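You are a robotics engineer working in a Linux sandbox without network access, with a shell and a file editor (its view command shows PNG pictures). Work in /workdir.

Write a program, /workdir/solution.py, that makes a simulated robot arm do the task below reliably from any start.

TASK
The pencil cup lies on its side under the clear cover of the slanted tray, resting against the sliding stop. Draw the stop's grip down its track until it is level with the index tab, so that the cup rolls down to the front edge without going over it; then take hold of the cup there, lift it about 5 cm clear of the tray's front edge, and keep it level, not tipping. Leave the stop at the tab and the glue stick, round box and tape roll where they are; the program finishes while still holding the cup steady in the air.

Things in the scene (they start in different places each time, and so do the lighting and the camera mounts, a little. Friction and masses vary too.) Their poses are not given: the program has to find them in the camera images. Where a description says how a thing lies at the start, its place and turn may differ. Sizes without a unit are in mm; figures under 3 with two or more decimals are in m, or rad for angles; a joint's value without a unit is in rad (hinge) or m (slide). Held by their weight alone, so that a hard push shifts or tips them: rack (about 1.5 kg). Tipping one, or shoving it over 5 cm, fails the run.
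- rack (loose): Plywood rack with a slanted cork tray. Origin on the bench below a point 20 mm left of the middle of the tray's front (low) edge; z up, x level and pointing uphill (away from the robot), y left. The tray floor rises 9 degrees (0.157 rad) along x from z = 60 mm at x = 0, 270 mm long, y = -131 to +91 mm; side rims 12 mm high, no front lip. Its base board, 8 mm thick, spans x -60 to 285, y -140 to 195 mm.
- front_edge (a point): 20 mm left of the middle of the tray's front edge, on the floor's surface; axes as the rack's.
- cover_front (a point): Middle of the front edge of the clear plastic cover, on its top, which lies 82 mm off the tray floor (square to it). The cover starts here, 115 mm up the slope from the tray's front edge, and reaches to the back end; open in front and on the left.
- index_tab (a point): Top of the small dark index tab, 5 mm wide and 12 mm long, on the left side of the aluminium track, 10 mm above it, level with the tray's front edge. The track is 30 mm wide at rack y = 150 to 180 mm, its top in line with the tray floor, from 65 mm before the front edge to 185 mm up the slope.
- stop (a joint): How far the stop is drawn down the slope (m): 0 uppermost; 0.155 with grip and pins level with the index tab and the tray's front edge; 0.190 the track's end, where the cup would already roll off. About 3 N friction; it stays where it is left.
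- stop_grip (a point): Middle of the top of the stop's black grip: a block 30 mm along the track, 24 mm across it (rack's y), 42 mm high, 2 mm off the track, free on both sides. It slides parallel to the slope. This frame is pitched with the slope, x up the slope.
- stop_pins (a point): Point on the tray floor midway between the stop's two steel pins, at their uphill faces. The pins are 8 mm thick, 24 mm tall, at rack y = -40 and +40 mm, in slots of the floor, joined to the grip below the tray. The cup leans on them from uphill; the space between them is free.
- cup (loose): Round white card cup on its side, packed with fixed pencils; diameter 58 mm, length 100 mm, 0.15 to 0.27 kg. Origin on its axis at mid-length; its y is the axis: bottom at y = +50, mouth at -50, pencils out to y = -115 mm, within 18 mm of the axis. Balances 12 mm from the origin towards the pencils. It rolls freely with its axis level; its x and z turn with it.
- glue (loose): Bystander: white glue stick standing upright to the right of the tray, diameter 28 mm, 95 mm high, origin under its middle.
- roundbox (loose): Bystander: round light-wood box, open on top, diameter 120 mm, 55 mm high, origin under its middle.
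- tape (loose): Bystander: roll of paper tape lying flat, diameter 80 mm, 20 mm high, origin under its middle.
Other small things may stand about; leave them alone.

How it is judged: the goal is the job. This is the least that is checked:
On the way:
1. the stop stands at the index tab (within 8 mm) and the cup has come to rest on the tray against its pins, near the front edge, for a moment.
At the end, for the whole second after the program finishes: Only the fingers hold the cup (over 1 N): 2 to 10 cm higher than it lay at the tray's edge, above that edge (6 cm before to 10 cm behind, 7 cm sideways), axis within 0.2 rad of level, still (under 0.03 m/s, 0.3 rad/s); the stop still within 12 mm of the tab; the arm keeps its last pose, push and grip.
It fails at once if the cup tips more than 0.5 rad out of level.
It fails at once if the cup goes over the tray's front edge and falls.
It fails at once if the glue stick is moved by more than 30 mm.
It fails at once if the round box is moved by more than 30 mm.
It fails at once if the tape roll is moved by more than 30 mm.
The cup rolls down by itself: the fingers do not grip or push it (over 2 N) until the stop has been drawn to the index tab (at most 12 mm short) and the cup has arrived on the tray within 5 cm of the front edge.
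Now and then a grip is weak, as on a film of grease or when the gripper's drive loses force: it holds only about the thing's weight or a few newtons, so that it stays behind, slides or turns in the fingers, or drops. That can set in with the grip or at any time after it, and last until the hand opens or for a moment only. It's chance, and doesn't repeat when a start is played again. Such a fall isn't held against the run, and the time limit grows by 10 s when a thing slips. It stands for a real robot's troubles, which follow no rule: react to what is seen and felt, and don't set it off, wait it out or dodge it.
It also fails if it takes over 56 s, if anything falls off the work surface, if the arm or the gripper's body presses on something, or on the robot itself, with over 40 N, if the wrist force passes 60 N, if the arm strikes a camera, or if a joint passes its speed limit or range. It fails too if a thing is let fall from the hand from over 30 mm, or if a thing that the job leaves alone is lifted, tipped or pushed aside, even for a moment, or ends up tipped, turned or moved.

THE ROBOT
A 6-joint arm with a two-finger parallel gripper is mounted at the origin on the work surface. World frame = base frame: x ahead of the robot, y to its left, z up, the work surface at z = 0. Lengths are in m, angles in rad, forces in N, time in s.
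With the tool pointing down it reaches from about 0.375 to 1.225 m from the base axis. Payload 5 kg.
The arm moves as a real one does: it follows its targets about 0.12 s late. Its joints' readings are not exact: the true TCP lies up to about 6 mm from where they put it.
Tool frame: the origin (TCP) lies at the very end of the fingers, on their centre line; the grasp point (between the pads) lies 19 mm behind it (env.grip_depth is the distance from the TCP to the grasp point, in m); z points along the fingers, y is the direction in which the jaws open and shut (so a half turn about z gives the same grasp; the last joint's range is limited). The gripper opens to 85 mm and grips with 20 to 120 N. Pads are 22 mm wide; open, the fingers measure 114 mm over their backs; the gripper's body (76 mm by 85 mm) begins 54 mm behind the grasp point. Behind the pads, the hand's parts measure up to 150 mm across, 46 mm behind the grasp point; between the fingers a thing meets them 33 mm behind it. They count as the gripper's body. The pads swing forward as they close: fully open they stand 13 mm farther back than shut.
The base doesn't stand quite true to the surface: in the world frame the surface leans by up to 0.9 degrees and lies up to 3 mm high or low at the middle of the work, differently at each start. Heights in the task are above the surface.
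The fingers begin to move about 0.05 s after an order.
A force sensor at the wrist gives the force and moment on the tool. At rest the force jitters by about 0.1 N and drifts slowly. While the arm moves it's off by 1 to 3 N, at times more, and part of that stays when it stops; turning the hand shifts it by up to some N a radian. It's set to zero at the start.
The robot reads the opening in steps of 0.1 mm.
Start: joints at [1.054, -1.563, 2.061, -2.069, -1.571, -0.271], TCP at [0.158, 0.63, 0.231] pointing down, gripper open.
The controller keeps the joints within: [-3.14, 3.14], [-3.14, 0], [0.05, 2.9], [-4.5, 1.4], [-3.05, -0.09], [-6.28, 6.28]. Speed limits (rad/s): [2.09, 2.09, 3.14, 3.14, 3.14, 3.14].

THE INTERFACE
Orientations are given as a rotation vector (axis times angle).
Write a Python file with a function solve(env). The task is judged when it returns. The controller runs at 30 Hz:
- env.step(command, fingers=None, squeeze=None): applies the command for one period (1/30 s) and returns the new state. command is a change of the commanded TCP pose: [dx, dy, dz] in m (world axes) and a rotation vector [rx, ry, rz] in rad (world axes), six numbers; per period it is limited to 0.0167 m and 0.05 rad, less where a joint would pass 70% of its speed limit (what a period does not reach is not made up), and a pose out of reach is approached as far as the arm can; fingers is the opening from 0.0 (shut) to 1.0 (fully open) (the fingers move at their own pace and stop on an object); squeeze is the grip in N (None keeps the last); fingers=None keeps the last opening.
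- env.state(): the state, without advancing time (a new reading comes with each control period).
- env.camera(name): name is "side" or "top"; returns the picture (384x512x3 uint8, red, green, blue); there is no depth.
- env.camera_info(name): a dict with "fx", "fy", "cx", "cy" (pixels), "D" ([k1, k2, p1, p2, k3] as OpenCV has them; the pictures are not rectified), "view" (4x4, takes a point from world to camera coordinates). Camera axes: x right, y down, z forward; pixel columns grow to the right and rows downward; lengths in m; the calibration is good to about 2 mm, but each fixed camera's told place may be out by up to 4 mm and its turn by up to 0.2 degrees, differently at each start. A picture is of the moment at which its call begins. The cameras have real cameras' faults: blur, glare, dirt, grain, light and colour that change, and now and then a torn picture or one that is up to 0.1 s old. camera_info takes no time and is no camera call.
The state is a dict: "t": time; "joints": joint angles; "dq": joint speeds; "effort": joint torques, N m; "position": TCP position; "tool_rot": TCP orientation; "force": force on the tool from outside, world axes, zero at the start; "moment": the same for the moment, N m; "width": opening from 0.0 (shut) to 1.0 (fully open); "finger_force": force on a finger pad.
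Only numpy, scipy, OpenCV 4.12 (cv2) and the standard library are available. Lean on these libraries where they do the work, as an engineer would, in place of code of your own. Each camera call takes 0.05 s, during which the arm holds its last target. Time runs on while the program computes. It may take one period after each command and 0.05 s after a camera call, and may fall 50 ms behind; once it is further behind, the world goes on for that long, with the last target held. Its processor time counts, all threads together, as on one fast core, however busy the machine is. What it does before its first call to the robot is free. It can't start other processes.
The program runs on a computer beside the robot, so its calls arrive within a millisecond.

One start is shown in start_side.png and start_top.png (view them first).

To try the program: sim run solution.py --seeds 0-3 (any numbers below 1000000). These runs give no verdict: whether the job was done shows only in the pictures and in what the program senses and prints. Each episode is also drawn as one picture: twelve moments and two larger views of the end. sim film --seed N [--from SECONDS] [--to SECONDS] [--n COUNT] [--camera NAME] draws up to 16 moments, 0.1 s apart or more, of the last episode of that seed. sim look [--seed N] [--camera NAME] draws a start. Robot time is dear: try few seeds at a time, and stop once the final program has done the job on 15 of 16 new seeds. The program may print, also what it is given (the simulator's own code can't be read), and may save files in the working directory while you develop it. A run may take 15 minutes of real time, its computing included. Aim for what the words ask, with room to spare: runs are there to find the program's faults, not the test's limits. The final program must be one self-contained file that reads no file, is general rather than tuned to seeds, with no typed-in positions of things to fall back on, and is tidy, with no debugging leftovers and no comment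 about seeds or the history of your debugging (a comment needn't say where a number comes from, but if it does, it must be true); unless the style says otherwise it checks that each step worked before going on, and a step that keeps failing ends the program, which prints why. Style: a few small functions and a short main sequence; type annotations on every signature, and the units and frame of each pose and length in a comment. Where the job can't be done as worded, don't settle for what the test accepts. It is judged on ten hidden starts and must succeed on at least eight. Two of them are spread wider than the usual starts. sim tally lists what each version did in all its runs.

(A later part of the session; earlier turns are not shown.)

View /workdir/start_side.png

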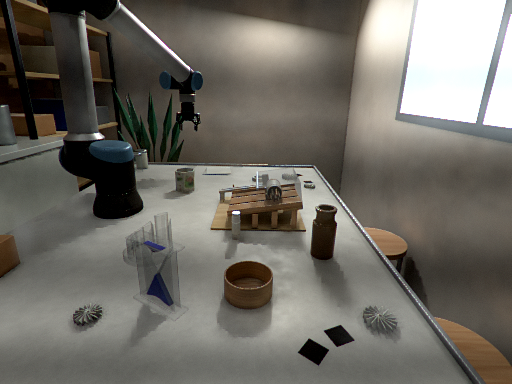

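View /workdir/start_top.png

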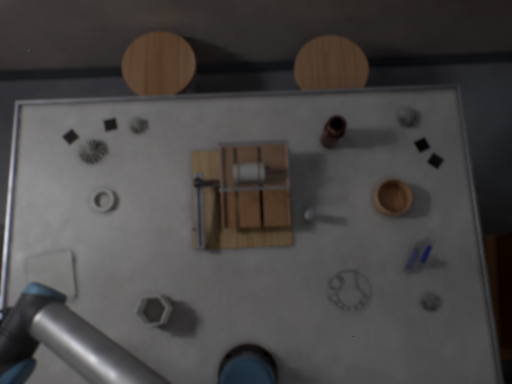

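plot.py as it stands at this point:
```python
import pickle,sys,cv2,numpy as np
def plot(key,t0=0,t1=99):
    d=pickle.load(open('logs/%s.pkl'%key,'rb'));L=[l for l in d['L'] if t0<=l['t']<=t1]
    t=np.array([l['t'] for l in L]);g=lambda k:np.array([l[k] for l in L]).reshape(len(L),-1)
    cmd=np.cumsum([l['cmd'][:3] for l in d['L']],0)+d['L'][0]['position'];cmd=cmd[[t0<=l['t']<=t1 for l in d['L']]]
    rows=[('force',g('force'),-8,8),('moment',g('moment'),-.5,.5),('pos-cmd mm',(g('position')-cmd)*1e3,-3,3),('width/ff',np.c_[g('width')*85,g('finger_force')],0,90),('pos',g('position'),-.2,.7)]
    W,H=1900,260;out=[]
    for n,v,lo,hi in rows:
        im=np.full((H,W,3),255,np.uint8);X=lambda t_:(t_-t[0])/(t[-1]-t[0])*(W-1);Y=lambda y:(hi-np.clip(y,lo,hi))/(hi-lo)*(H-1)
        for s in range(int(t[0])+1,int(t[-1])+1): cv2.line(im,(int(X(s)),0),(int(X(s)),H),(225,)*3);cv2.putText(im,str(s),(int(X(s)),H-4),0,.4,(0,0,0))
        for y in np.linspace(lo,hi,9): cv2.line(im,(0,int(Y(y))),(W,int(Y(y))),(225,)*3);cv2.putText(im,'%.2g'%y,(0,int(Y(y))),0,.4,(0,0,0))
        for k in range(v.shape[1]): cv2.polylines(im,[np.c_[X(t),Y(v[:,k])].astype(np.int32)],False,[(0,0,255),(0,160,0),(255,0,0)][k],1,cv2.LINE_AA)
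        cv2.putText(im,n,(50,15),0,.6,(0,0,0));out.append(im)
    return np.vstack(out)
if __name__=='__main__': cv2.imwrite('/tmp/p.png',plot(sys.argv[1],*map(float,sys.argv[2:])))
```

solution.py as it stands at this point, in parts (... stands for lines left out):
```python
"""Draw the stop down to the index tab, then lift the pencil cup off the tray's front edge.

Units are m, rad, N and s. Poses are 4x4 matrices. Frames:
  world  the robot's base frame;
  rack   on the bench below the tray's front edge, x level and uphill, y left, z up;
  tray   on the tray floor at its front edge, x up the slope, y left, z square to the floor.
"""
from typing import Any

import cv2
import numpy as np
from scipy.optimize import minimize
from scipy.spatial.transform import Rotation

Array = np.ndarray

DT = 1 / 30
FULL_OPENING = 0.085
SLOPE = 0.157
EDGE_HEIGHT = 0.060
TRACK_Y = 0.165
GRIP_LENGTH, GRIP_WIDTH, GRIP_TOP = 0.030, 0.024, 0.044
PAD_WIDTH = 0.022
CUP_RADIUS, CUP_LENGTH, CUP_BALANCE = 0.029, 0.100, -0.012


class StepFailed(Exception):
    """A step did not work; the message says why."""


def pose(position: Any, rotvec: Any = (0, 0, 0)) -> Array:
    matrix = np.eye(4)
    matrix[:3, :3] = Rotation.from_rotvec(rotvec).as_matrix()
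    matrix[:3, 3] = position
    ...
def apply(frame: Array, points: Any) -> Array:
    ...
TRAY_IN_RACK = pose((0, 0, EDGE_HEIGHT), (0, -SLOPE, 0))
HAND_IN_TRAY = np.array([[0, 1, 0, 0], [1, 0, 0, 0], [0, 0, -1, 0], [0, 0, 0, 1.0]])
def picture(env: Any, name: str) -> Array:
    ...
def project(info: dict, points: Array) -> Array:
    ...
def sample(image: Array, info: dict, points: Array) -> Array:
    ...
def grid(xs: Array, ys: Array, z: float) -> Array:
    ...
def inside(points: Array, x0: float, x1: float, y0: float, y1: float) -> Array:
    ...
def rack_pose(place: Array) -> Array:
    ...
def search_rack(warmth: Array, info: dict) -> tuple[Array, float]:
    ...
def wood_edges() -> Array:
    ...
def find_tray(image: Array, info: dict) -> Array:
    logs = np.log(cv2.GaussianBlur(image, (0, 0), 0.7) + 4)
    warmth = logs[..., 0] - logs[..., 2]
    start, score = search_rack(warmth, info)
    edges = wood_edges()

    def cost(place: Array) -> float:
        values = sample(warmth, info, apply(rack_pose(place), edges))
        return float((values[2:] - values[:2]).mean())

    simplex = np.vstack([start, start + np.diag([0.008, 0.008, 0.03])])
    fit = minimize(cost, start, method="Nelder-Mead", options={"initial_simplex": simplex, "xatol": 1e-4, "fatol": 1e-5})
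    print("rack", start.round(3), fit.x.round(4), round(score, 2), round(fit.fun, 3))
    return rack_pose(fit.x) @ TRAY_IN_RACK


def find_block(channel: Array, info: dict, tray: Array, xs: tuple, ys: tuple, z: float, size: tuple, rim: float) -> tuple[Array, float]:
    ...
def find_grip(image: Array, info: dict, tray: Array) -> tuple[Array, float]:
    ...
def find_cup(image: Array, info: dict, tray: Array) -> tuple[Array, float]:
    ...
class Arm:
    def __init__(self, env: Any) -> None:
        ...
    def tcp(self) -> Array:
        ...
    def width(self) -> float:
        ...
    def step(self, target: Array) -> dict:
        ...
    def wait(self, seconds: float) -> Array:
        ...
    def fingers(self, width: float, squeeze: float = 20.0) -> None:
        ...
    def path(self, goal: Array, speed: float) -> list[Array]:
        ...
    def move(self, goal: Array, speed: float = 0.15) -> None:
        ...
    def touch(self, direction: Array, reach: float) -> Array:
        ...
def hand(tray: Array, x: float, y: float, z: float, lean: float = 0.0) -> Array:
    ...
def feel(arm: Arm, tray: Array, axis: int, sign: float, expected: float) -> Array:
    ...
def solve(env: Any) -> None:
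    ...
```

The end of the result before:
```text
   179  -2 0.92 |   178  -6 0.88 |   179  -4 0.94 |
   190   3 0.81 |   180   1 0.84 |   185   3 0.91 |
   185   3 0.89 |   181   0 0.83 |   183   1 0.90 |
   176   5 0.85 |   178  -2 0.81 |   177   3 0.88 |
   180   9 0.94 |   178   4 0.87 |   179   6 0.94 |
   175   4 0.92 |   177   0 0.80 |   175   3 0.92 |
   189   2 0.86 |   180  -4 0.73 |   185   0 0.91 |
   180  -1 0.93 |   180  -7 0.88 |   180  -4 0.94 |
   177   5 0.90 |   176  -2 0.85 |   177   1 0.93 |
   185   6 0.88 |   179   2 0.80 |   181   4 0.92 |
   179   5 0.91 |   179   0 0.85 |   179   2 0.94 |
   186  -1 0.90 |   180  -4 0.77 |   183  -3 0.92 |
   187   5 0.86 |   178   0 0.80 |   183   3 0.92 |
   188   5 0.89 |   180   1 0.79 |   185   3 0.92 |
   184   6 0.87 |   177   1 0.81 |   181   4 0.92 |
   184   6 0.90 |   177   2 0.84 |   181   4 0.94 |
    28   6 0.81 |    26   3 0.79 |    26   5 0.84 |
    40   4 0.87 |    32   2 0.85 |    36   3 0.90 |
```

```bash
cd /workdir; cat > solution.py <<'E'
"""Draw the stop down to the index tab, then lift the pencil cup off the tray's front edge.

The top camera finds the tray and the cup; three light touches correct the tray's place for the
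errors of camera and arm; the side camera and the force sensors check the hold on the cup.

Units are m, rad, N and s. Poses are 4x4 matrices. Frames:
  world  the robot's base frame;
  rack   on the bench below the tray's front edge: x level and uphill, y left, z up;
  tray   on the tray floor at its front edge: x up the slope, y left, z square to the floor.
"""
from typing import Any, Callable

import cv2
import numpy as np
from numpy.typing import ArrayLike
from scipy.optimize import minimize
from scipy.spatial.transform import Rotation

Array = np.ndarray

DT = 1 / 30                  # s, control period
ATTEMPTS = 3                 # tries at a step before giving up
FULL_OPENING = 0.085         # m
PAD_WIDTH = 0.022            # m
TOUCH_SPEED = 0.008          # m/s
TOUCH_MARGIN = 0.016         # m, how far a surface may be from where the camera puts it
BUMP_FORCE = 15.0            # N, ends a move that should meet nothing

SLOPE = 0.157                # rad
EDGE_HEIGHT = 0.060          # m, rack z of the tray's front edge
BOARD = (-0.060, 0.285, -0.140, 0.195)  # m, rack x and y range of the base board
TRACK = (-0.065, 0.185, 0.150, 0.180)   # m, tray x and y range of the track
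TRACK_Y = 0.165              # m, tray y of the track's middle
STOP_TOP = 0.155             # m, tray x of grip and pins when uppermost; at the tab it is 0
GRIP_LENGTH = 0.030          # m, along tray x
GRIP_WIDTH = 0.024           # m, along tray y
GRIP_HOLD_Z = 0.022          # m, tray z of the TCP on the grip, which clears the tab
CUP_RADIUS = 0.029           # m
CUP_LENGTH = 0.100           # m
CUP_BALANCE = -0.012         # m, tray y from the cup's middle to its balance point
CUP_DEPTH = 0.016            # m, cup's axis behind the TCP: on the pads, clear of the palm
CUP_LEAN = 0.09              # rad, hand leant from the tray's normal away from the cover
CUP_SQUEEZE = 50.0           # N
BETWEEN_PINS = 0.019         # m, largest tray |y| of the TCP at which a finger clears the pins
LIFT_HEIGHTS = (0.012, 0.050)  # m, world z above the grasp: a trial lift, then the full one


class StepFailed(Exception):
    """A step did not work; the message says why."""


# ---------------------------------------------------------------- geometry

def pose(position: ArrayLike, rotvec: ArrayLike = (0, 0, 0)) -> Array:
    """Pose from a position (m) and a rotation vector (rad)."""
    matrix = np.eye(4)
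    matrix[:3, :3] = Rotation.from_rotvec(rotvec).as_matrix()
    matrix[:3, 3] = position
    return matrix


def apply(frame: Array, points: ArrayLike) -> Array:
    """Points (..., 3; m) given in a frame, expressed in that frame's parent."""
    return np.asarray(points) @ frame[:3, :3].T + frame[:3, 3]


def turn_between(start: Array, goal: Array) -> Array:
    """Rotation vector (rad, world) that turns one world pose like another."""
    return Rotation.from_matrix(goal[:3, :3] @ start[:3, :3].T).as_rotvec()


def grid(xs: Array, ys: Array, z: float = 0.0) -> Array:
    """Points (m) on a plane of constant z; rows follow x and columns y."""
    return np.stack(np.broadcast_arrays(xs[:, None], ys[None, :], z), axis=-1)


def inside(points: Array, box: tuple[float, ...]) -> Array:
    """Which points lie in a box (x0, x1, y0, y1; m, the points' frame)."""
    x, y = points[..., 0], points[..., 1]
    return (box[0] < x) & (x < box[1]) & (box[2] < y) & (y < box[3])


def hand(tray: Array, x: float, y: float, z: float, lean: float = 0.0) -> Array:
    """World TCP pose at tray (x, y, z) (m): fingers towards the floor, jaws along the slope."""
    return tray @ pose((x, y, z), (0, -lean, 0)) @ pose((0, 0, 0), np.array([1, 1, 0]) * np.pi / np.sqrt(2))


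TRAY_IN_RACK = pose((0, 0, EDGE_HEIGHT), (0, -SLOPE, 0))


# ---------------------------------------------------------------- seeing

class View:
    """One camera's picture: the median of three, which drops torn ones, as log red, green, blue."""

    def __init__(self, env: Any, name: str) -> None:
        self.info = env.camera_info(name)
        image = np.median([env.camera(name) for _ in range(3)], axis=0).astype(np.float32)
        self.logs = np.log(cv2.GaussianBlur(image, (0, 0), 0.7) + 4)

    def sample(self, points: Array, mix: ArrayLike) -> Array:
        """A mix of the three colours where world points (rows, columns, 3; m) appear."""
        info = self.info
        matrix = np.array([[info["fx"], 0, info["cx"]], [0, info["fy"], info["cy"]], [0, 0, 1]])
        seen = apply(np.asarray(info["view"]), points.reshape(-1, 3))
        pixels = cv2.projectPoints(seen, np.zeros(3), np.zeros(3), matrix, np.asarray(info["D"], float))[0]
        pixels = pixels.reshape(*points.shape[:2], 2).astype(np.float32)
        colours = cv2.remap(self.logs, pixels, None, cv2.INTER_CUBIC, borderMode=cv2.BORDER_REPLICATE)
        return colours @ np.float32(mix)


WOOD, WHITE, GREY = (1, 0, -1), (-0.7, 0, 1), (1, 1, 1)  # colour mixes that bring each out


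def best_match(image: Array, template: Array) -> tuple[float, Array]:
    """Correlation and the template's middle (row, column) where it fits the image best."""
    scores = cv2.matchTemplate(image, template.astype(np.float32), cv2.TM_CCOEFF_NORMED)
    _, score, _, (column, row) = cv2.minMaxLoc(scores)
    return score, np.array([row, column]) + np.array(template.shape) // 2


def rack_pose(place: ArrayLike) -> Array:
    """World pose of the rack from world x, y (m) and yaw (rad)."""
    return pose((place[0], place[1], 0), (0, 0, place[2]))


def search_rack(view: View) -> tuple[float, Array]:
    """Correlation and rough world x, y (m), yaw (rad) of the wooden shape most like the rack."""
    cell = 0.006  # m
    bench = grid(np.arange(0, 1.15, cell), np.arange(-0.75, 0.75, cell), EDGE_HEIGHT / 2)  # m, world
    plan = view.sample(bench, WOOD)
    span = np.arange(-42, 43) * cell
    middle = np.array([np.mean(BOARD[:2]), np.mean(BOARD[2:]), 0])  # m, rack
    matches = []
    for yaw in np.arange(-0.8, 0.81, 0.05):
        turn = rack_pose((0, 0, yaw))
        points = apply(turn.T, grid(span, span)) + middle
        score, (row, column) = best_match(plan, inside(points, BOARD) & ~inside(points, TRACK))
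        matches.append((score, np.r_[(bench[row, column] - apply(turn, middle))[:2], yaw]))
    return max(matches, key=lambda match: match[0])


def wood_edges() -> Array:
    """Rack points (m) along the wood's outline: two rows just inside it, then two just outside."""
    board = pose((0, 0, 0.008))
    edges = [  # frame, the two ends (m, that frame), direction into the wood
        (board, (-0.060, -0.130, 0), (-0.060, 0.130, 0), (1, 0, 0)),
        (board, (0.285, 0.125, 0), (0.285, 0.185, 0), (-1, 0, 0)),
        (board, (-0.050, -0.140, 0), (0.000, -0.140, 0), (0, 1, 0)),
        (board, (0.220, 0.195, 0), (0.275, 0.195, 0), (0, -1, 0)),
        (TRAY_IN_RACK, (-0.050, 0.150, 0), (0.120, 0.150, 0), (0, -1, 0)),
        (TRAY_IN_RACK, (0.270, -0.120, 0), (0.270, 0.080, 0), (-1, 0, 0)),
    ]
    offsets = np.array([0.002, 0.005, -0.002, -0.005])[:, None, None]  # m
    return np.hstack([apply(frame, np.linspace(a, b, int(np.linalg.norm(np.subtract(a, b)) / 0.005)) + offsets * inward)
                      for frame, a, b, inward in edges])


def find_tray(view: View) -> Array:
    """World pose of the tray as the top camera sees it."""
    score, start = search_rack(view)
    edges = wood_edges()

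    def cost(place: Array) -> float:
        wood = view.sample(apply(rack_pose(place), edges), WOOD)
        return float(np.mean(wood[2:] - wood[:2]))

    simplex = np.vstack([start, start + np.diag([0.008, 0.008, 0.03])])
    fit = minimize(cost, start, method="Nelder-Mead", options={"initial_simplex": simplex, "xatol": 1e-4})
    print("DBG rack", fit.x.round(4), round(score, 2), round(fit.fun, 3))
    if score < 0.5 or fit.fun > -0.06:
        raise StepFailed("the rack is not to be seen")
    return rack_pose(fit.x) @ TRAY_IN_RACK


def find_cup(env: Any) -> tuple[Array, Array]:
    """World pose of the tray as the top camera sees it, and tray x, y (m) of the cup's middle."""
    view = View(env, "top")
    tray = find_tray(view)
    cell = 0.001  # m
    floor = grid(np.arange(-0.05, 0.26, cell), np.arange(-0.11, 0.11, cell), CUP_RADIUS)  # m, tray
    outline = (-CUP_RADIUS, CUP_RADIUS, -CUP_LENGTH / 2, CUP_LENGTH / 2)
    shape = inside(grid(np.arange(-41, 42) * cell, np.arange(-62, 63) * cell), outline).astype(np.float32)
    score, (row, column) = best_match(view.sample(apply(tray, floor), WHITE), cv2.GaussianBlur(shape, (0, 0), 3))
    print("DBG cup", floor[row, column, :2].round(3), round(score, 2), env.state()["t"])
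    if score < 0.6:
        raise StepFailed("the cup is not to be seen on the tray")
    return tray, floor[row, column, :2]


def mouth_patch(env: Any, mouth: Array, half: int) -> Array:
    """Side view of the xy plane of a world pose, in 1 mm cells, `half` cells to each side."""
    span = np.arange(-half, half + 1) * 0.001
    return View(env, "side").sample(apply(mouth, grid(span, span)), GREY)


# ---------------------------------------------------------------- moving

class Arm:
    """The robot, with the world TCP pose last commanded."""

    def __init__(self, env: Any) -> None:
        self.env = env
        self.target = self.tcp()

    def tcp(self) -> Array:
        """Measured world TCP pose."""
        state = self.env.state()
        return pose(state["position"], state["tool_rot"])

    def width(self) -> float:
        """Opening of the jaws (m)."""
        return self.env.state()["width"] * FULL_OPENING

    def step(self, target: Array) -> Array:
        """Command a world TCP pose for one period; returns the force on the tool (N, world)."""
        command = np.r_[target[:3, 3] - self.target[:3, 3], turn_between(self.target, target)]
        self.target = target
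        return np.asarray(self.env.step(command)["force"])

    def wait(self, seconds: float) -> Array:
        """Stand still; returns the mean force of the last four periods (N, world)."""
        return np.mean([self.step(self.target) for _ in range(round(seconds / DT))][-4:], axis=0)

    def fingers(self, width: float, wait: float = 0.0, squeeze: float = 20.0) -> None:
        """Order an opening (m) with a grip (N), and give the fingers `wait` (s) to get there."""
        self.env.step(np.zeros(6), fingers=width / FULL_OPENING, squeeze=squeeze)
        if wait:
            self.wait(wait)

    def path(self, goal: Array, speed: float) -> list[Array]:
        """World poses, one a period, on a smooth straight line to `goal` at a mean speed (m/s)."""
        start = self.target[:3, 3]
        shift, turn = goal[:3, 3] - start, turn_between(self.target, goal)
        seconds = max(np.linalg.norm(shift) / speed, np.linalg.norm(turn) / 0.6, 0.35)
        shares = (1 - np.cos(np.linspace(0, np.pi, int(seconds / DT) + 1)[1:])) / 2
        return [pose(start + share * shift, share * turn) @ pose(-start) @ self.target for share in shares]

    def move(self, goal: Array, speed: float = 0.15) -> None:
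        """Move to a world pose through free space; backs off if something is in the way."""
        passed = [self.target]
        for target in self.path(goal, speed):
            if np.linalg.norm(self.step(target)) > BUMP_FORCE:
                self.step(passed[-1])
                for back in passed[:-10:-1]:
                    self.step(back)
                raise StepFailed("the hand bumped into something")
            passed.append(target)

    def travel(self, goal: Array) -> None:
        """Move quickly to a world pose, making up what the joints' speed limits held back."""
        for _ in range(ATTEMPTS):
            self.move(goal, 0.24)
            self.wait(0.27)
            tcp = self.tcp()
            if np.linalg.norm(tcp[:3, 3] - goal[:3, 3]) < 0.001 and np.linalg.norm(turn_between(tcp, goal)) < 0.005:
                return
            print("DBG travel off", tcp[:3, 3] - goal[:3, 3])
            self.wait(0.2)
            self.target = self.tcp()
        raise StepFailed("the arm does not reach its goal")

    def touch(self, direction: Array, reach: float, push: float) -> Array | None:
        """Creep along a world direction until `push` (N) resists; the TCP there (m, world), if within reach (m)."""
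        rest = self.wait(0.3)
        for _ in range(int(reach / (TOUCH_SPEED * DT))):
            if (rest - self.step(pose(direction * TOUCH_SPEED * DT) @ self.target)) @ direction > push:
                contact = self.tcp()[:3, 3]
                self.step(pose(-0.002 * direction) @ self.target)
                return contact
        return None


# ---------------------------------------------------------------- the job

def retry(action: Callable[[], Any]) -> Any:
    """Result of an action that is safe to repeat when it fails."""
    for _ in range(ATTEMPTS - 1):
        try:
            return action()
        except StepFailed as failure:
            print(f"Trying again: {failure}.")
    return action()


def feel(arm: Arm, tray: Array, direction: ArrayLike, expected: ArrayLike, push: float = 2.0) -> Array:
    """Touch along a tray axis; the tray's world pose, shifted so that the TCP was at `expected` (m, tray)."""
    along = tray[:3, :3] @ direction
    surface = apply(tray, expected)
    contact = arm.touch(along, (surface - arm.target[:3, 3]) @ along + TOUCH_MARGIN, push)
    if contact is None:
        raise StepFailed("the fingers did not meet the rack where it was seen")
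    print("DBG feel", direction, round((contact - surface) @ along, 4), arm.env.state()["t"])
    return pose(along * ((contact - surface) @ along)) @ tray


def feel_tray(arm: Arm, tray: Array, stop_x: float) -> Array:
    """Correct the tray's world pose by touch, the grip being near tray `stop_x` (m); ends with the jaws around the grip."""
    floor_x = 0.02  # m, tray: on the floor, with the hand clear of the cover
    arm.fingers(0.0)
    arm.travel(hand(tray, floor_x, 0, 0.14))
    arm.move(hand(tray, floor_x, 0, TOUCH_MARGIN))
    tray = feel(arm, tray, (0, 0, -1), (floor_x, 0, 0))

    side_y = TRACK_Y + (GRIP_WIDTH + PAD_WIDTH) / 2  # m, tray: fingers against the grip's left side
    arm.move(hand(tray, floor_x, 0, 0.07))
    for x, z in ((floor_x, 0.07), (stop_x, 0.07), (stop_x, 0.028)):
        arm.move(hand(tray, x, side_y + TOUCH_MARGIN, z), 0.2)
    tray = feel(arm, tray, (0, -1, 0), (stop_x, side_y, 0.028))

    arm.fingers(GRIP_LENGTH + 2 * TOUCH_MARGIN + 0.004, wait=0.6)
    arm.move(hand(tray, stop_x, TRACK_Y, GRIP_HOLD_Z), 0.06)
    # Pushing harder than the stop's friction seats it at the top of its track.
    seated_x = STOP_TOP + (arm.width() - GRIP_LENGTH) / 2  # m, tray
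    tray = feel(arm, tray, (1, 0, 0), (seated_x, TRACK_Y, GRIP_HOLD_Z), push=5.0)
    arm.move(hand(tray, STOP_TOP, TRACK_Y, GRIP_HOLD_Z), 0.06)
    return tray


def draw_stop(arm: Arm, tray: Array) -> None:
    """Grip the stop and draw it to the tab, giving way across the track; ends with the jaws open around it."""
    across = tray[:3, 1:3] @ tray[:3, 1:3].T
    rest = arm.wait(0.3)
    arm.fingers(0.0, wait=0.55)
    give = np.zeros(3)  # m, world
    for target in arm.path(hand(tray, 0, TRACK_Y, GRIP_HOLD_Z), 0.04):
        force = arm.step(pose(give) @ target) - rest
        give += across @ force * 0.0005 * DT
        if np.linalg.norm(force) > 2 * BUMP_FORCE:
            break
    arm.wait(0.3)
    width, left = arm.width(), apply(np.linalg.inv(tray), arm.tcp()[:3, 3])[0]  # m, tray x still to go
    print("DBG draw", round(width, 4), round(left, 4), give.round(4), arm.env.state()["t"])
    arm.fingers(2 * GRIP_LENGTH, wait=0.35)
    if abs(width - GRIP_LENGTH) > 0.004 or abs(left) > 0.003:
        raise StepFailed("the stop did not come along to the tab")


def look_at_edge(arm: Arm, tray: Array) -> float:
    """Take the arm out of the top camera's view; tray y (m) of the cup lying against the pins."""
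    def locate() -> float:
        x, y = find_cup(arm.env)[1]
        if abs(x - CUP_RADIUS) > 0.012:
            arm.wait(0.5)
            raise StepFailed("the cup does not lie at the front edge")
        return y

    arm.move(arm.target @ pose((0, 0, -0.10)))
    arm.travel(hand(tray, 0, 0.42, 0.16))
    return retry(locate)


def lift(arm: Arm, mouth: Array) -> str | None:
    """Grip and raise the cup, whose mouth has the world pose `mouth`; what went wrong, if anything."""
    grasp, empty = arm.target, arm.wait(0.35)
    arm.fingers(2 * CUP_RADIUS - 0.012, wait=0.5, squeeze=CUP_SQUEEZE)
    gripped = arm.width()
    print("DBG grip", round(gripped, 4), arm.env.state()["finger_force"], (arm.wait(.1) - empty).round(1))

    def firm() -> bool:
        return arm.env.state()["finger_force"] > CUP_SQUEEZE / 2 and abs(arm.width() - gripped) < 0.001

    if abs(gripped - 2 * CUP_RADIUS) > 0.005 or not firm():
        return "the fingers got no firm hold of the cup"
    template = mouth_patch(arm.env, mouth, 25)
    for height in LIFT_HEIGHTS:
        up = pose((0, 0, height))
        for target in arm.path(up @ grasp, 0.035) + [up @ grasp] * 8:
            arm.step(target)
            if not firm():
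                return "the cup slips from the fingers"
        weight = (empty - arm.wait(0.2))[2]
        score, middle = best_match(mouth_patch(arm.env, up @ mouth, 50), template)
        print("DBG lift", height, round(weight, 2), round(score, 2), middle - 50, arm.env.state()["t"])
        if weight < 0.5 or not firm():
            return "the cup does not hang in the fingers"
        if np.linalg.norm(middle - 50) > 6:
            return "the cup slid or turned in the fingers"
    return None


def set_down(arm: Arm, grasp: Array) -> None:
    """Lower the cup, if it is still held, until the tray bears it, and let go; `grasp` is the world TCP pose it was taken at."""
    height = arm.target[2, 3] - grasp[2, 3]  # m
    if arm.env.state()["finger_force"] > 0.5:
        slow = min(height, 0.02)  # m, the last stretch, in which a cup that slid meets the tray
        arm.move(pose((0, 0, slow)) @ grasp, 0.06)
        arm.touch(np.array([0, 0, -1.0]), slow, 3.0)
    arm.fingers(FULL_OPENING - 0.003, wait=0.4)


def take_cup(arm: Arm, tray: Array) -> None:
    """Take the cup at its balance point and hold it up; after a slip, set it down and start afresh."""
    for _ in range(ATTEMPTS):
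        cup_y = look_at_edge(arm, tray)
        grasp_y = np.clip(cup_y + CUP_BALANCE, -BETWEEN_PINS, BETWEEN_PINS)  # m, tray
        grasp = hand(tray, CUP_RADIUS, grasp_y, CUP_RADIUS, CUP_LEAN) @ pose((0, 0, CUP_DEPTH))  # world
        # World pose of the pencils' cross-section just outside the mouth, z along the cup's axis.
        mouth = tray @ pose((CUP_RADIUS, cup_y - CUP_LENGTH / 2 - 0.01, CUP_RADIUS + 0.004), (np.pi / 2, 0, 0))
        arm.fingers(FULL_OPENING - 0.003)
        arm.travel(grasp @ pose((0, 0, -0.11)))
        arm.move(grasp, 0.08)
        trouble = lift(arm, mouth)
        if trouble is None:
            return
        print(f"Setting down: {trouble}.")
        set_down(arm, grasp)
    raise StepFailed("the cup cannot be held")


def solve(env: Any) -> None:
    """Do the job; if a step keeps failing, stop and say why."""
    arm = Arm(env)
    try:
        tray, (cup_x, _) = retry(lambda: find_cup(env))
        tray = feel_tray(arm, tray, min(cup_x - CUP_RADIUS, STOP_TOP))
        retry(lambda: draw_stop(arm, tray))
        take_cup(arm, tray)
        print("The stop is at the tab and the cup is held above the front edge.")
    except StepFailed as failure:
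        print(f"Giving up: {failure}.")
E
cat solution.py wrap.py > dev.py; sim run dev.py --seeds 2-5
```

```text
seed 2: ran (7.53 s, 0.05 s of it while the program computed)
  peaks (forces smoothed over 0.04 s; joint_speed as a share of its limit): {'wrist_N': 18.78, 'joint_speed': 0.47}
  printed:
    key 3939
    DBG rack [ 0.4314  0.021  -0.2056] 0.82 -0.232
    DBG cup [ 0.179 -0.004] 0.94 0.2
    DBG feel (0, 0, -1) -0.0031 6.1333
    Giving up: the hand bumped into something.
seed 3: ran (19.07 s, 0.08 s of it while the program computed)
  peaks (forces smoothed over 0.04 s; joint_speed as a share of its limit): {'wrist_N': 11.98, 'joint_speed': 0.6}
  printed:
    key 55359
    DBG rack [ 0.4322 -0.1948  0.0399] 0.82 -0.207
    DBG cup [0.183 0.001] 0.9 0.2333
    DBG feel (0, 0, -1) 0.0015 7.5667
    DBG feel (0, -1, 0) -0.0032 12.0667
    Giving up: the fingers did not meet the rack where it was seen.
seed 4: ran (7.48 s)
  peaks (forces smoothed over 0.04 s; joint_speed as a share of its limit): {'wrist_N': 18.72, 'joint_speed': 0.45}
  printed:
    key 58612
    DBG rack [ 0.4939 -0.0356 -0.2138] 0.78 -0.204
    DBG cup [0.18  0.007] 0.94 0.15
    DBG feel (0, 0, -1) -0.0058 6.0833
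    Giving up: the hand bumped into something.
seed 5: ran (7.45 s)
  peaks (forces smoothed over 0.04 s; joint_speed as a share of its limit): {'wrist_N': 18.54, 'joint_speed': 0.46}
  printed:
    key 3102
    DBG rack [ 0.4282  0.0475 -0.1159] 0.82 -0.202
    DBG cup [0.186 0.   ] 0.91 0.15
    DBG feel (0, 0, -1) -0.0025 6.05
    Giving up: the hand bumped into something.
seed 2 drawn, picture: /workdir/pics/film_22_2.png
seed 3 drawn, picture: /workdir/pics/film_22_3.png
seed 4 drawn, picture: /workdir/pics/film_22_4.png
seed 5 drawn, picture: /workdir/pics/film_22_5.png
4 run
```

```bash
cd /workdir; python3 plot.py 55359 11 19; python3 -c "
import pickle,numpy as np
L=pickle.load(open('logs/3939.pkl','rb'))['L']
for l in L[-20:]: print(round(l['t'],2),l['force'].round(1),(l['position']*1e3).round(1),(l['cmd'][:3]*1e3).round(1))"
```

View /tmp/p.png

```text
5.6 [-0.2  0.3  0.2] [449.7  17.2  70.1] [ 0.  -0.  -0.3]
5.63 [-0.3 -0.   0.2] [449.7  17.2  69.8] [ 0.  -0.  -0.3]
5.67 [ 0.1 -0.3 -0.1] [449.8  17.2  69.6] [ 0.  -0.  -0.3]
5.7 [ 0.2 -0.2  0.3] [449.8  17.2  69.3] [ 0.  -0.  -0.3]
5.73 [ 0.2 -0.4  0.3] [449.8  17.2  69. ] [ 0.  -0.  -0.3]
5.77 [ 0.1 -0.6  0.5] [449.9  17.2  68.8] [ 0.  -0.  -0.3]
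5.8 [ 0.1 -0.2  0.2] [449.9  17.2  68.5] [ 0.  -0.  -0.3]
5.83 [ 0.  -0.1  0.4] [450.   17.1  68.3] [ 0.  -0.  -0.3]
5.87 [-0.2 -0.7  0.3] [450.   17.2  68. ] [ 0.  -0.  -0.3]
5.9 [-0.  -0.3  0.3] [450.   17.1  67.7] [ 0.  -0.  -0.3]
5.93 [-0.3 -0.5 -0. ] [450.1  17.1  67.5] [ 0.  -0.  -0.3]
5.97 [-0.4  0.   0.2] [450.1  17.1  67.2] [ 0.  -0.  -0.3]
6.0 [-0.1 -0.2  0.1] [450.2  17.1  67. ] [ 0.  -0.  -0.3]
6.03 [-0.3  0.3  0.5] [450.2  17.1  66.7] [ 0.  -0.  -0.3]
6.07 [-0.4  0.   0.4] [450.2  17.1  66.4] [ 0.  -0.  -0.3]
6.1 [-4.3  1.3  9. ] [450.3  17.1  66.2] [ 0.  -0.  -0.3]
6.13 [-12.2   3.2  21.8] [450.4  17.   66. ] [-0.3  0.1  2. ]
6.17 [-8.1  2.4 14.4] [450.5  17.   66.1] [-0.2  0.   1. ]
6.2 [ 0.3  0.1 -0.7] [450.3  17.1  66.4] [ 0.2 -0.  -1. ]
6.23 [ 0.  -0.2  0.5] [450.2  17.1  66.9] [0. 0. 0.]
```

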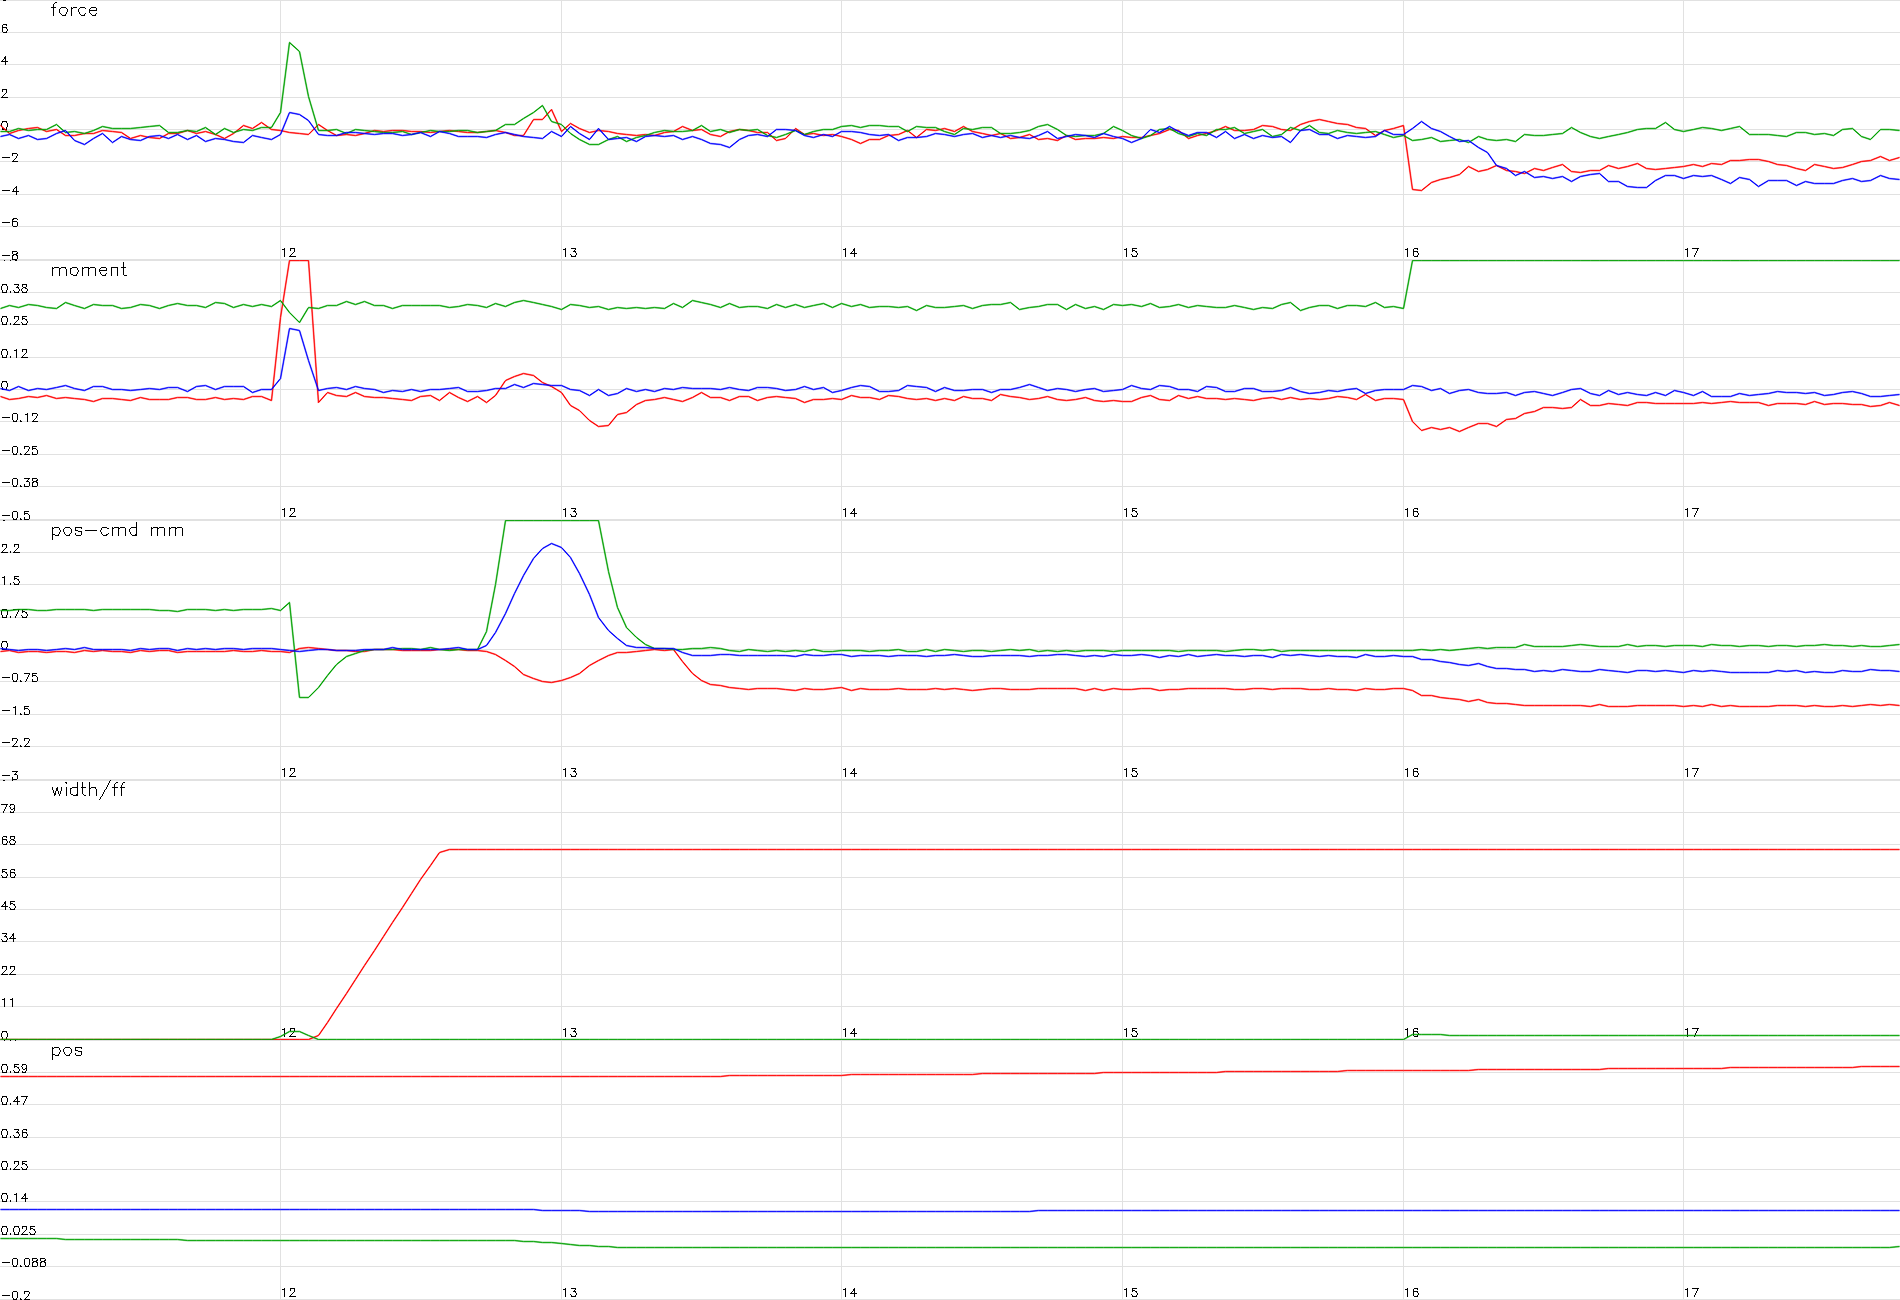

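```bash
cd /workdir; python3 -c "
import pickle,numpy as np
for k in (10882,31971,55359):
  L=pickle.load(open('logs/%d.pkl'%k,'rb'))['L']
  ff=np.array([l['finger_force'] for l in L]);print(k,(ff==0).mean())
  for i in range(1,len(L)):
    if ff[i]>0 and ff[i-1]==0: print(round(L[i]['t'],2),ff[i-1:i+5].round(2),[round(float(np.linalg.norm(l['force'])),1) for l in L[i-1:i+5]])
  print(ff[-20:].round(2))"
```

```text
10882 0.7405128205128205
5.65 [ 0.    0.    6.27 10.56 11.32 10.81] [0.5, 0.4, 13.4, 22.2, 23.7, 22.5]
11.75 [0.   1.79 2.45 2.34 2.26 1.62] [0.4, 3.5, 5.3, 4.8, 4.4, 3.4]
17.45 [0.   0.53 1.6  1.51 1.43 1.41] [0.3, 0.9, 3.5, 3.2, 2.6, 2.4]
18.85 [ 0.   25.5  25.35 25.3  25.29 25.28] [0.2, 6.2, 4.7, 4.3, 3.9, 4.0]
29.77 [ 0.    1.58 51.19 51.53 51.55 51.57] [0.4, 4.9, 8.5, 7.1, 7.1, 6.8]
[53.31 53.31 53.31 53.31 53.31 53.31 53.31 53.31 53.31 53.31 53.31 53.31
 53.31 53.31 53.31 53.31 53.31 53.31 53.31 53.31]
31971 0.7133105802047781
4.92 [ 0.    3.72 10.33 11.56 10.83  8.51] [0.1, 7.5, 22.0, 24.1, 22.6, 17.9]
10.18 [0.   1.88 2.2  2.14 2.1  1.48] [0.6, 4.0, 4.8, 4.4, 4.2, 2.8]
14.22 [0.   0.16 1.71 1.57 1.51 1.48] [0.4, 0.3, 4.4, 4.1, 3.7, 3.2]
15.62 [ 0.   25.9  25.86 25.83 25.82 25.82] [0.2, 5.3, 3.7, 3.3, 3.3, 3.2]
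26.57 [ 0.    3.13 49.94 50.45 50.55 50.6 ] [0.3, 3.4, 14.8, 12.0, 11.5, 11.3]
[53.29 53.29 53.3  53.29 53.29 53.29 53.29 53.29 53.29 53.29 53.29 53.29
 53.29 53.3  53.29 53.29 53.29 53.29 53.3  53.29]
55359 0.8840304182509505
7.53 [0.   1.21 7.51 5.56 0.   0.  ] [0.5, 1.6, 15.4, 11.4, 1.0, 1.2]
12.0 [0.   0.74 2.6  2.5  1.39 0.  ] [0.7, 1.1, 5.5, 4.9, 2.2, 0.4]
16.03 [0.   1.57 1.45 1.45 1.41 1.38] [0.6, 3.8, 3.9, 3.3, 3.2, 3.1]
[1.24 1.24 1.24 1.24 1.24 1.24 1.24 1.24 1.24 1.24 1.24 1.24 1.24 1.24
 1.24 1.24 1.24 1.24 1.24 1.24]
```

```bash
cd /workdir; cat > ed.py <<'E'
s=open('solution.py').read()
def cut(a,b,new):
    global s
    i=s.index(a);j=s.index(b,i) if b else len(s);s=s[:i]+new+s[j:]
s=s.replace("TOUCH_SPEED = 0.008          # m/s\n","")
cut("    def touch(","# ---------------------------------------------------------------- the job",'''    def touch(self, direction: Array, reach: float, speed: float) -> Array | None:
        """Creep (m/s) along a world direction; the TCP (m, world) at first contact, if within reach (m)."""
        rest = self.wait(0.27)
        pad = self.env.state()["finger_force"]
        for _ in range(int(reach / (speed * DT))):
            resistance = (rest - self.step(pose(direction * speed * DT) @ self.target)) @ direction
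            if resistance > 4.0 or abs(self.env.state()["finger_force"] - pad) > 0.4:
                contact = self.tcp()[:3, 3]
                self.target, _ = (back := pose(-0.002 * direction) @ self.target), self.step(back)
                self.wait(0.1)
                return contact
        return None


'''.replace("self.target, _ = (back := pose(-0.002 * direction) @ self.target), self.step(back)","self.step(pose(-0.002 * direction) @ self.target)"))
cut("def feel(","def lift(",'''def feel(arm: Arm, tray: Array, direction: ArrayLike, expected: ArrayLike, speed: float = 0.009) -> Array:
    """Touch along a tray axis; the tray's world pose, shifted so that the TCP was at `expected` (m, tray)."""
    along = tray[:3, :3] @ direction
    surface = apply(tray, expected)
    contact = arm.touch(along, (surface - arm.target[:3, 3]) @ along + TOUCH_MARGIN, speed)
    if contact is None:
        raise StepFailed("the fingers did not meet the rack where it was seen")
    print("DBG feel", direction, round((contact - surface) @ along, 4), arm.env.state()["t"])
    return pose(along * ((contact - surface) @ along)) @ tray


def feel_tray(arm: Arm, tray: Array, stop_x: float) -> Array:
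    """The tray's world pose corrected by touch, the grip being at tray `stop_x` (m); ends with the jaws around the grip."""
    floor_x = 0.02  # m, tray: on the floor, with the hand clear of the cover
    arm.fingers(0.0)
    arm.travel(hand(tray, floor_x, 0, 0.14))
    arm.move(hand(tray, floor_x, 0, 0.012))
    tray = feel(arm, tray, (0, 0, -1), (floor_x, 0, 0), speed=0.006)

    side_y = TRACK_Y + (GRIP_WIDTH + PAD_WIDTH) / 2  # m, tray: fingers against the grip's left side
    arm.move(hand(tray, floor_x, 0, 0.07))
    for x, z in ((floor_x, 0.07), (stop_x, 0.07), (stop_x, 0.028)):
        arm.move(hand(tray, x, side_y + TOUCH_MARGIN, z), 0.2)
    tray = feel(arm, tray, (0, -1, 0), (stop_x, side_y, 0.028))

    arm.fingers(GRIP_OPENING, wait=0.55)
    arm.move(hand(tray, stop_x, TRACK_Y, GRIP_HOLD_Z), 0.06)
    face_x = stop_x + (arm.width() - GRIP_LENGTH) / 2  # m, tray: lower pad against the grip
    tray = feel(arm, tray, (1, 0, 0), (face_x, TRACK_Y, GRIP_HOLD_Z))
    arm.move(hand(tray, stop_x, TRACK_Y, GRIP_HOLD_Z), 0.06)
    return tray


def draw_stop(arm: Arm, tray: Array) -> Array:
    """Close on the grip, draw it to the tab and let go; where the grip was left (m, world)."""
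    across = tray[:3, 1:3] @ tray[:3, 1:3].T
    wanted = arm.wait(0.3) + 4.0 * tray[:3, 2]  # N, world: bearing down keeps the rack from sliding along
    arm.fingers(0.0, wait=0.5)
    give = np.zeros(3)  # m, world: yields across the track, whose direction is not known exactly
    for target in arm.path(hand(tray, 0, TRACK_Y, GRIP_HOLD_Z), 0.04):
        force = arm.step(pose(give) @ target) - wanted
        give = np.clip(give + across @ force * 0.0004 * DT, -0.006, 0.006)
        if np.linalg.norm(force) > 2 * BUMP_FORCE:
            break
    arm.wait(0.3)
    width, tcp = arm.width(), arm.tcp()[:3, 3]
    print("DBG draw", round(width, 4), give.round(4), arm.env.state()["t"])
    arm.fingers(GRIP_OPENING, wait=0.35)
    if width < GRIP_LENGTH - 0.004:
        raise StepFailed("the fingers lost the stop's grip")
    # If the grip forced the jaws open, it lies against the upper pad.
    return tcp + tray[:3, 0] * (width - GRIP_LENGTH) / 2


def look(arm: Arm, tray: Array, correction: Array) -> tuple[Array, Array]:
    """Leave the top camera's view; the tray's world pose, corrected as felt, and the cup's tray x, y (m)."""
    arm.move(arm.target @ pose((0, 0, -0.10)))
    arm.travel(hand(tray, 0, 0.42, 0.16))
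    seen, cup = retry(lambda: find_cup(arm.env))
    return correction @ seen, cup


def bring_cup_down(arm: Arm, tray: Array, correction: Array) -> tuple[Array, Array]:
    """Draw the stop until it is level with the tab; the tray's world pose and the cup's tray x, y (m)."""
    for _ in range(ATTEMPTS):
        grip = draw_stop(arm, tray)
        tray, cup = look(arm, tray, correction)
        stop_x = apply(np.linalg.inv(tray), grip)[0]  # m, tray
        print("DBG stop_x", round(stop_x, 4))
        if abs(stop_x) < 0.004:
            return tray, cup
        print(f"The stop is {stop_x * 1000:.0f} mm off the tab; drawing again.")
        arm.travel(hand(tray, stop_x, TRACK_Y, 0.10))
        arm.move(hand(tray, stop_x, TRACK_Y, GRIP_HOLD_Z), 0.08)
    raise StepFailed("the stop does not come to the tab")


''')
s=s.replace("arm.touch(np.array([0, 0, -1.0]), slow, 3.0)","arm.touch(np.array([0, 0, -1.0]), slow, 0.01)")
s=s.replace("GRIP_HOLD_Z =","GRIP_OPENING = 0.064         # m, jaws open around the grip\nGRIP_HOLD_Z =",1)
cut("def take_cup(",None,'''def take_cup(arm: Arm, tray: Array, cup: Array) -> bool:
    """Take the cup at tray x, y (m) at its balance point and hold it up; if it slips, set it down again."""
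    if abs(cup[0] - CUP_RADIUS) > 0.012:
        print("The cup does not lie against the pins.")
        return False
    grasp_y = np.clip(cup[1] + CUP_BALANCE, -BETWEEN_PINS, BETWEEN_PINS)  # m, tray
    grasp = hand(tray, CUP_RADIUS, grasp_y, CUP_RADIUS, CUP_LEAN) @ pose((0, 0, CUP_DEPTH))  # world
    # World pose of the pencils' cross-section just outside the mouth, z along the cup's axis.
    mouth = tray @ pose((CUP_RADIUS, cup[1] - CUP_LENGTH / 2 - 0.01, CUP_RADIUS + 0.004), (np.pi / 2, 0, 0))
    arm.fingers(FULL_OPENING - 0.003)
    arm.travel(grasp @ pose((0, 0, -0.11)))
    arm.move(grasp, 0.08)
    trouble = lift(arm, mouth)
    if trouble:
        print(f"Setting down: {trouble}.")
        set_down(arm, grasp)
    return not trouble


def solve(env: Any) -> None:
    """Do the job; if a step keeps failing, stop and say why."""
    arm = Arm(env)
    try:
        seen, cup = retry(lambda: find_cup(env))
        stop_x = cup[0] - CUP_RADIUS  # m, tray; the top of the track, if close, is known better than this
        tray = feel_tray(arm, seen, STOP_TOP if stop_x > STOP_TOP - 0.012 else stop_x)
        correction = tray @ np.linalg.inv(seen)
        tray, cup = bring_cup_down(arm, tray, correction)
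        for _ in range(ATTEMPTS):
            if take_cup(arm, tray, cup):
                print("The stop is at the tab and the cup is held above the front edge.")
                return
            tray, cup = look(arm, tray, correction)
        raise StepFailed("the cup cannot be held")
    except StepFailed as failure:
        print(f"Giving up: {failure}.")
''')
open('solution.py','w').write(s)
E
python3 ed.py; cat solution.py wrap.py > dev.py; sim run dev.py --seeds 2-5
```

```text
seed 2: ran (29.85 s)
  peaks (forces smoothed over 0.04 s; joint_speed as a share of its limit): {'wrist_N': 13.92, 'joint_speed': 0.47}
  printed:
    key 3939
    DBG rack [ 0.4314  0.021  -0.2056] 0.82 -0.232
    DBG cup [ 0.179 -0.004] 0.94 0.15
    DBG feel (0, 0, -1) -0.0031 6.05
    DBG feel (0, -1, 0) 0.0006 10.85
    DBG feel (1, 0, 0) -0.0066 13.4833
    DBG draw 0.0294 [ 0.0002  0.0001 -0.0012] 18.8167
    DBG rack [ 0.4318  0.0213 -0.2086] 0.82 -0.233
    DBG cup [ 0.022 -0.002] 0.88 21.3333
    DBG stop_x -0.0004
    DBG grip 0.0563 51.45679414272308 [-1.9  1.1  6.8]
    DBG lift 0.012 2.36 0.87 [ 0 -1] 26.8667
    DBG lift 0.05 2.37 0.91 [-1 -1] 28.55
    The stop is at the tab and the cup is held above the front edge.
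seed 3: ran (31.93 s, 0.05 s of it while the program computed)
  peaks (forces smoothed over 0.04 s; joint_speed as a share of its limit): {'wrist_N': 9.67, 'joint_speed': 0.6}
  printed:
    key 55359
    DBG rack [ 0.4322 -0.1948  0.0399] 0.82 -0.207
    DBG cup [0.183 0.001] 0.9 0.2
    DBG feel (0, 0, -1) 0.0015 7.7
    DBG feel (0, -1, 0) -0.0033 12.0667
    DBG feel (1, 0, 0) 0.0011 15.5667
    DBG draw 0.0296 [ 0.0005 -0.0001 -0.0034] 20.9
    DBG rack [ 0.4322 -0.1941  0.0359] 0.82 -0.2
    DBG cup [0.028 0.001] 0.89 23.4167
    DBG stop_x -0.0003
    DBG grip 0.0563 51.64351522922516 [-0.6  0.8  6.3]
    DBG lift 0.012 2.65 0.93 [-1 -1] 28.95
    DBG lift 0.05 2.49 0.91 [ 0 -1] 30.6333
    The stop is at the tab and the cup is held above the front edge.
seed 4: ran (30.42 s)
  peaks (forces smoothed over 0.04 s; joint_speed as a share of its limit): {'wrist_N': 13.02, 'joint_speed': 0.45}
  printed:
    key 58612
    DBG rack [ 0.4939 -0.0356 -0.2138] 0.78 -0.204
    DBG cup [0.18  0.007] 0.94 0.15
    DBG feel (0, 0, -1) -0.0059 5.9167
    DBG feel (0, -1, 0) -0.0006 10.5833
    DBG feel (1, 0, 0) 0.0011 14.0833
    DBG draw 0.0294 [-0.0001 -0.0007  0.    ] 19.4167
    DBG rack [ 0.4948 -0.0347 -0.2164] 0.79 -0.193
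    DBG cup [0.023 0.006] 0.84 21.9333
    DBG stop_x -0.0008
    DBG grip 0.0563 50.500168204307556 [-5.4  1.9 10.7]
    DBG lift 0.012 2.53 0.94 [0 0] 27.4333
    DBG lift 0.05 2.5 0.93 [0 0] 29.1167
    The stop is at the tab and the cup is held above the front edge.
seed 5: ran (30.72 s, 0.07 s of it while the program computed)
  peaks (forces smoothed over 0.04 s; joint_speed as a share of its limit): {'wrist_N': 16.0, 'joint_speed': 0.46}
  printed:
    key 3102
    DBG rack [ 0.4282  0.0475 -0.1159] 0.82 -0.202
    DBG cup [0.186 0.   ] 0.91 0.2167
    DBG feel (0, 0, -1) -0.0027 6.0833
    DBG feel (0, -1, 0) -0.0017 10.6167
    DBG feel (1, 0, 0) 0.0036 14.3833
    DBG draw 0.0294 [ 0.     -0.001  -0.0009] 19.7167
    DBG rack [ 0.4284  0.0476 -0.1134] 0.86 -0.195
    DBG cup [0.032 0.   ] 0.9 22.2
    DBG stop_x 0.0006
    DBG grip 0.0564 49.85072672367096 [-6.7  1.2 13.5]
    DBG lift 0.012 1.79 0.94 [0 1] 27.7333
    DBG lift 0.05 1.92 0.94 [0 0] 29.4167
    The stop is at the tab and the cup is held above the front edge.
seed 2 drawn, picture: /workdir/pics/film_26_2.png
seed 3 drawn, picture: /workdir/pics/film_26_3.png
seed 4 drawn, picture: /workdir/pics/film_26_4.png
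seed 5 drawn, picture: /workdir/pics/film_26_5.png
4 run
```

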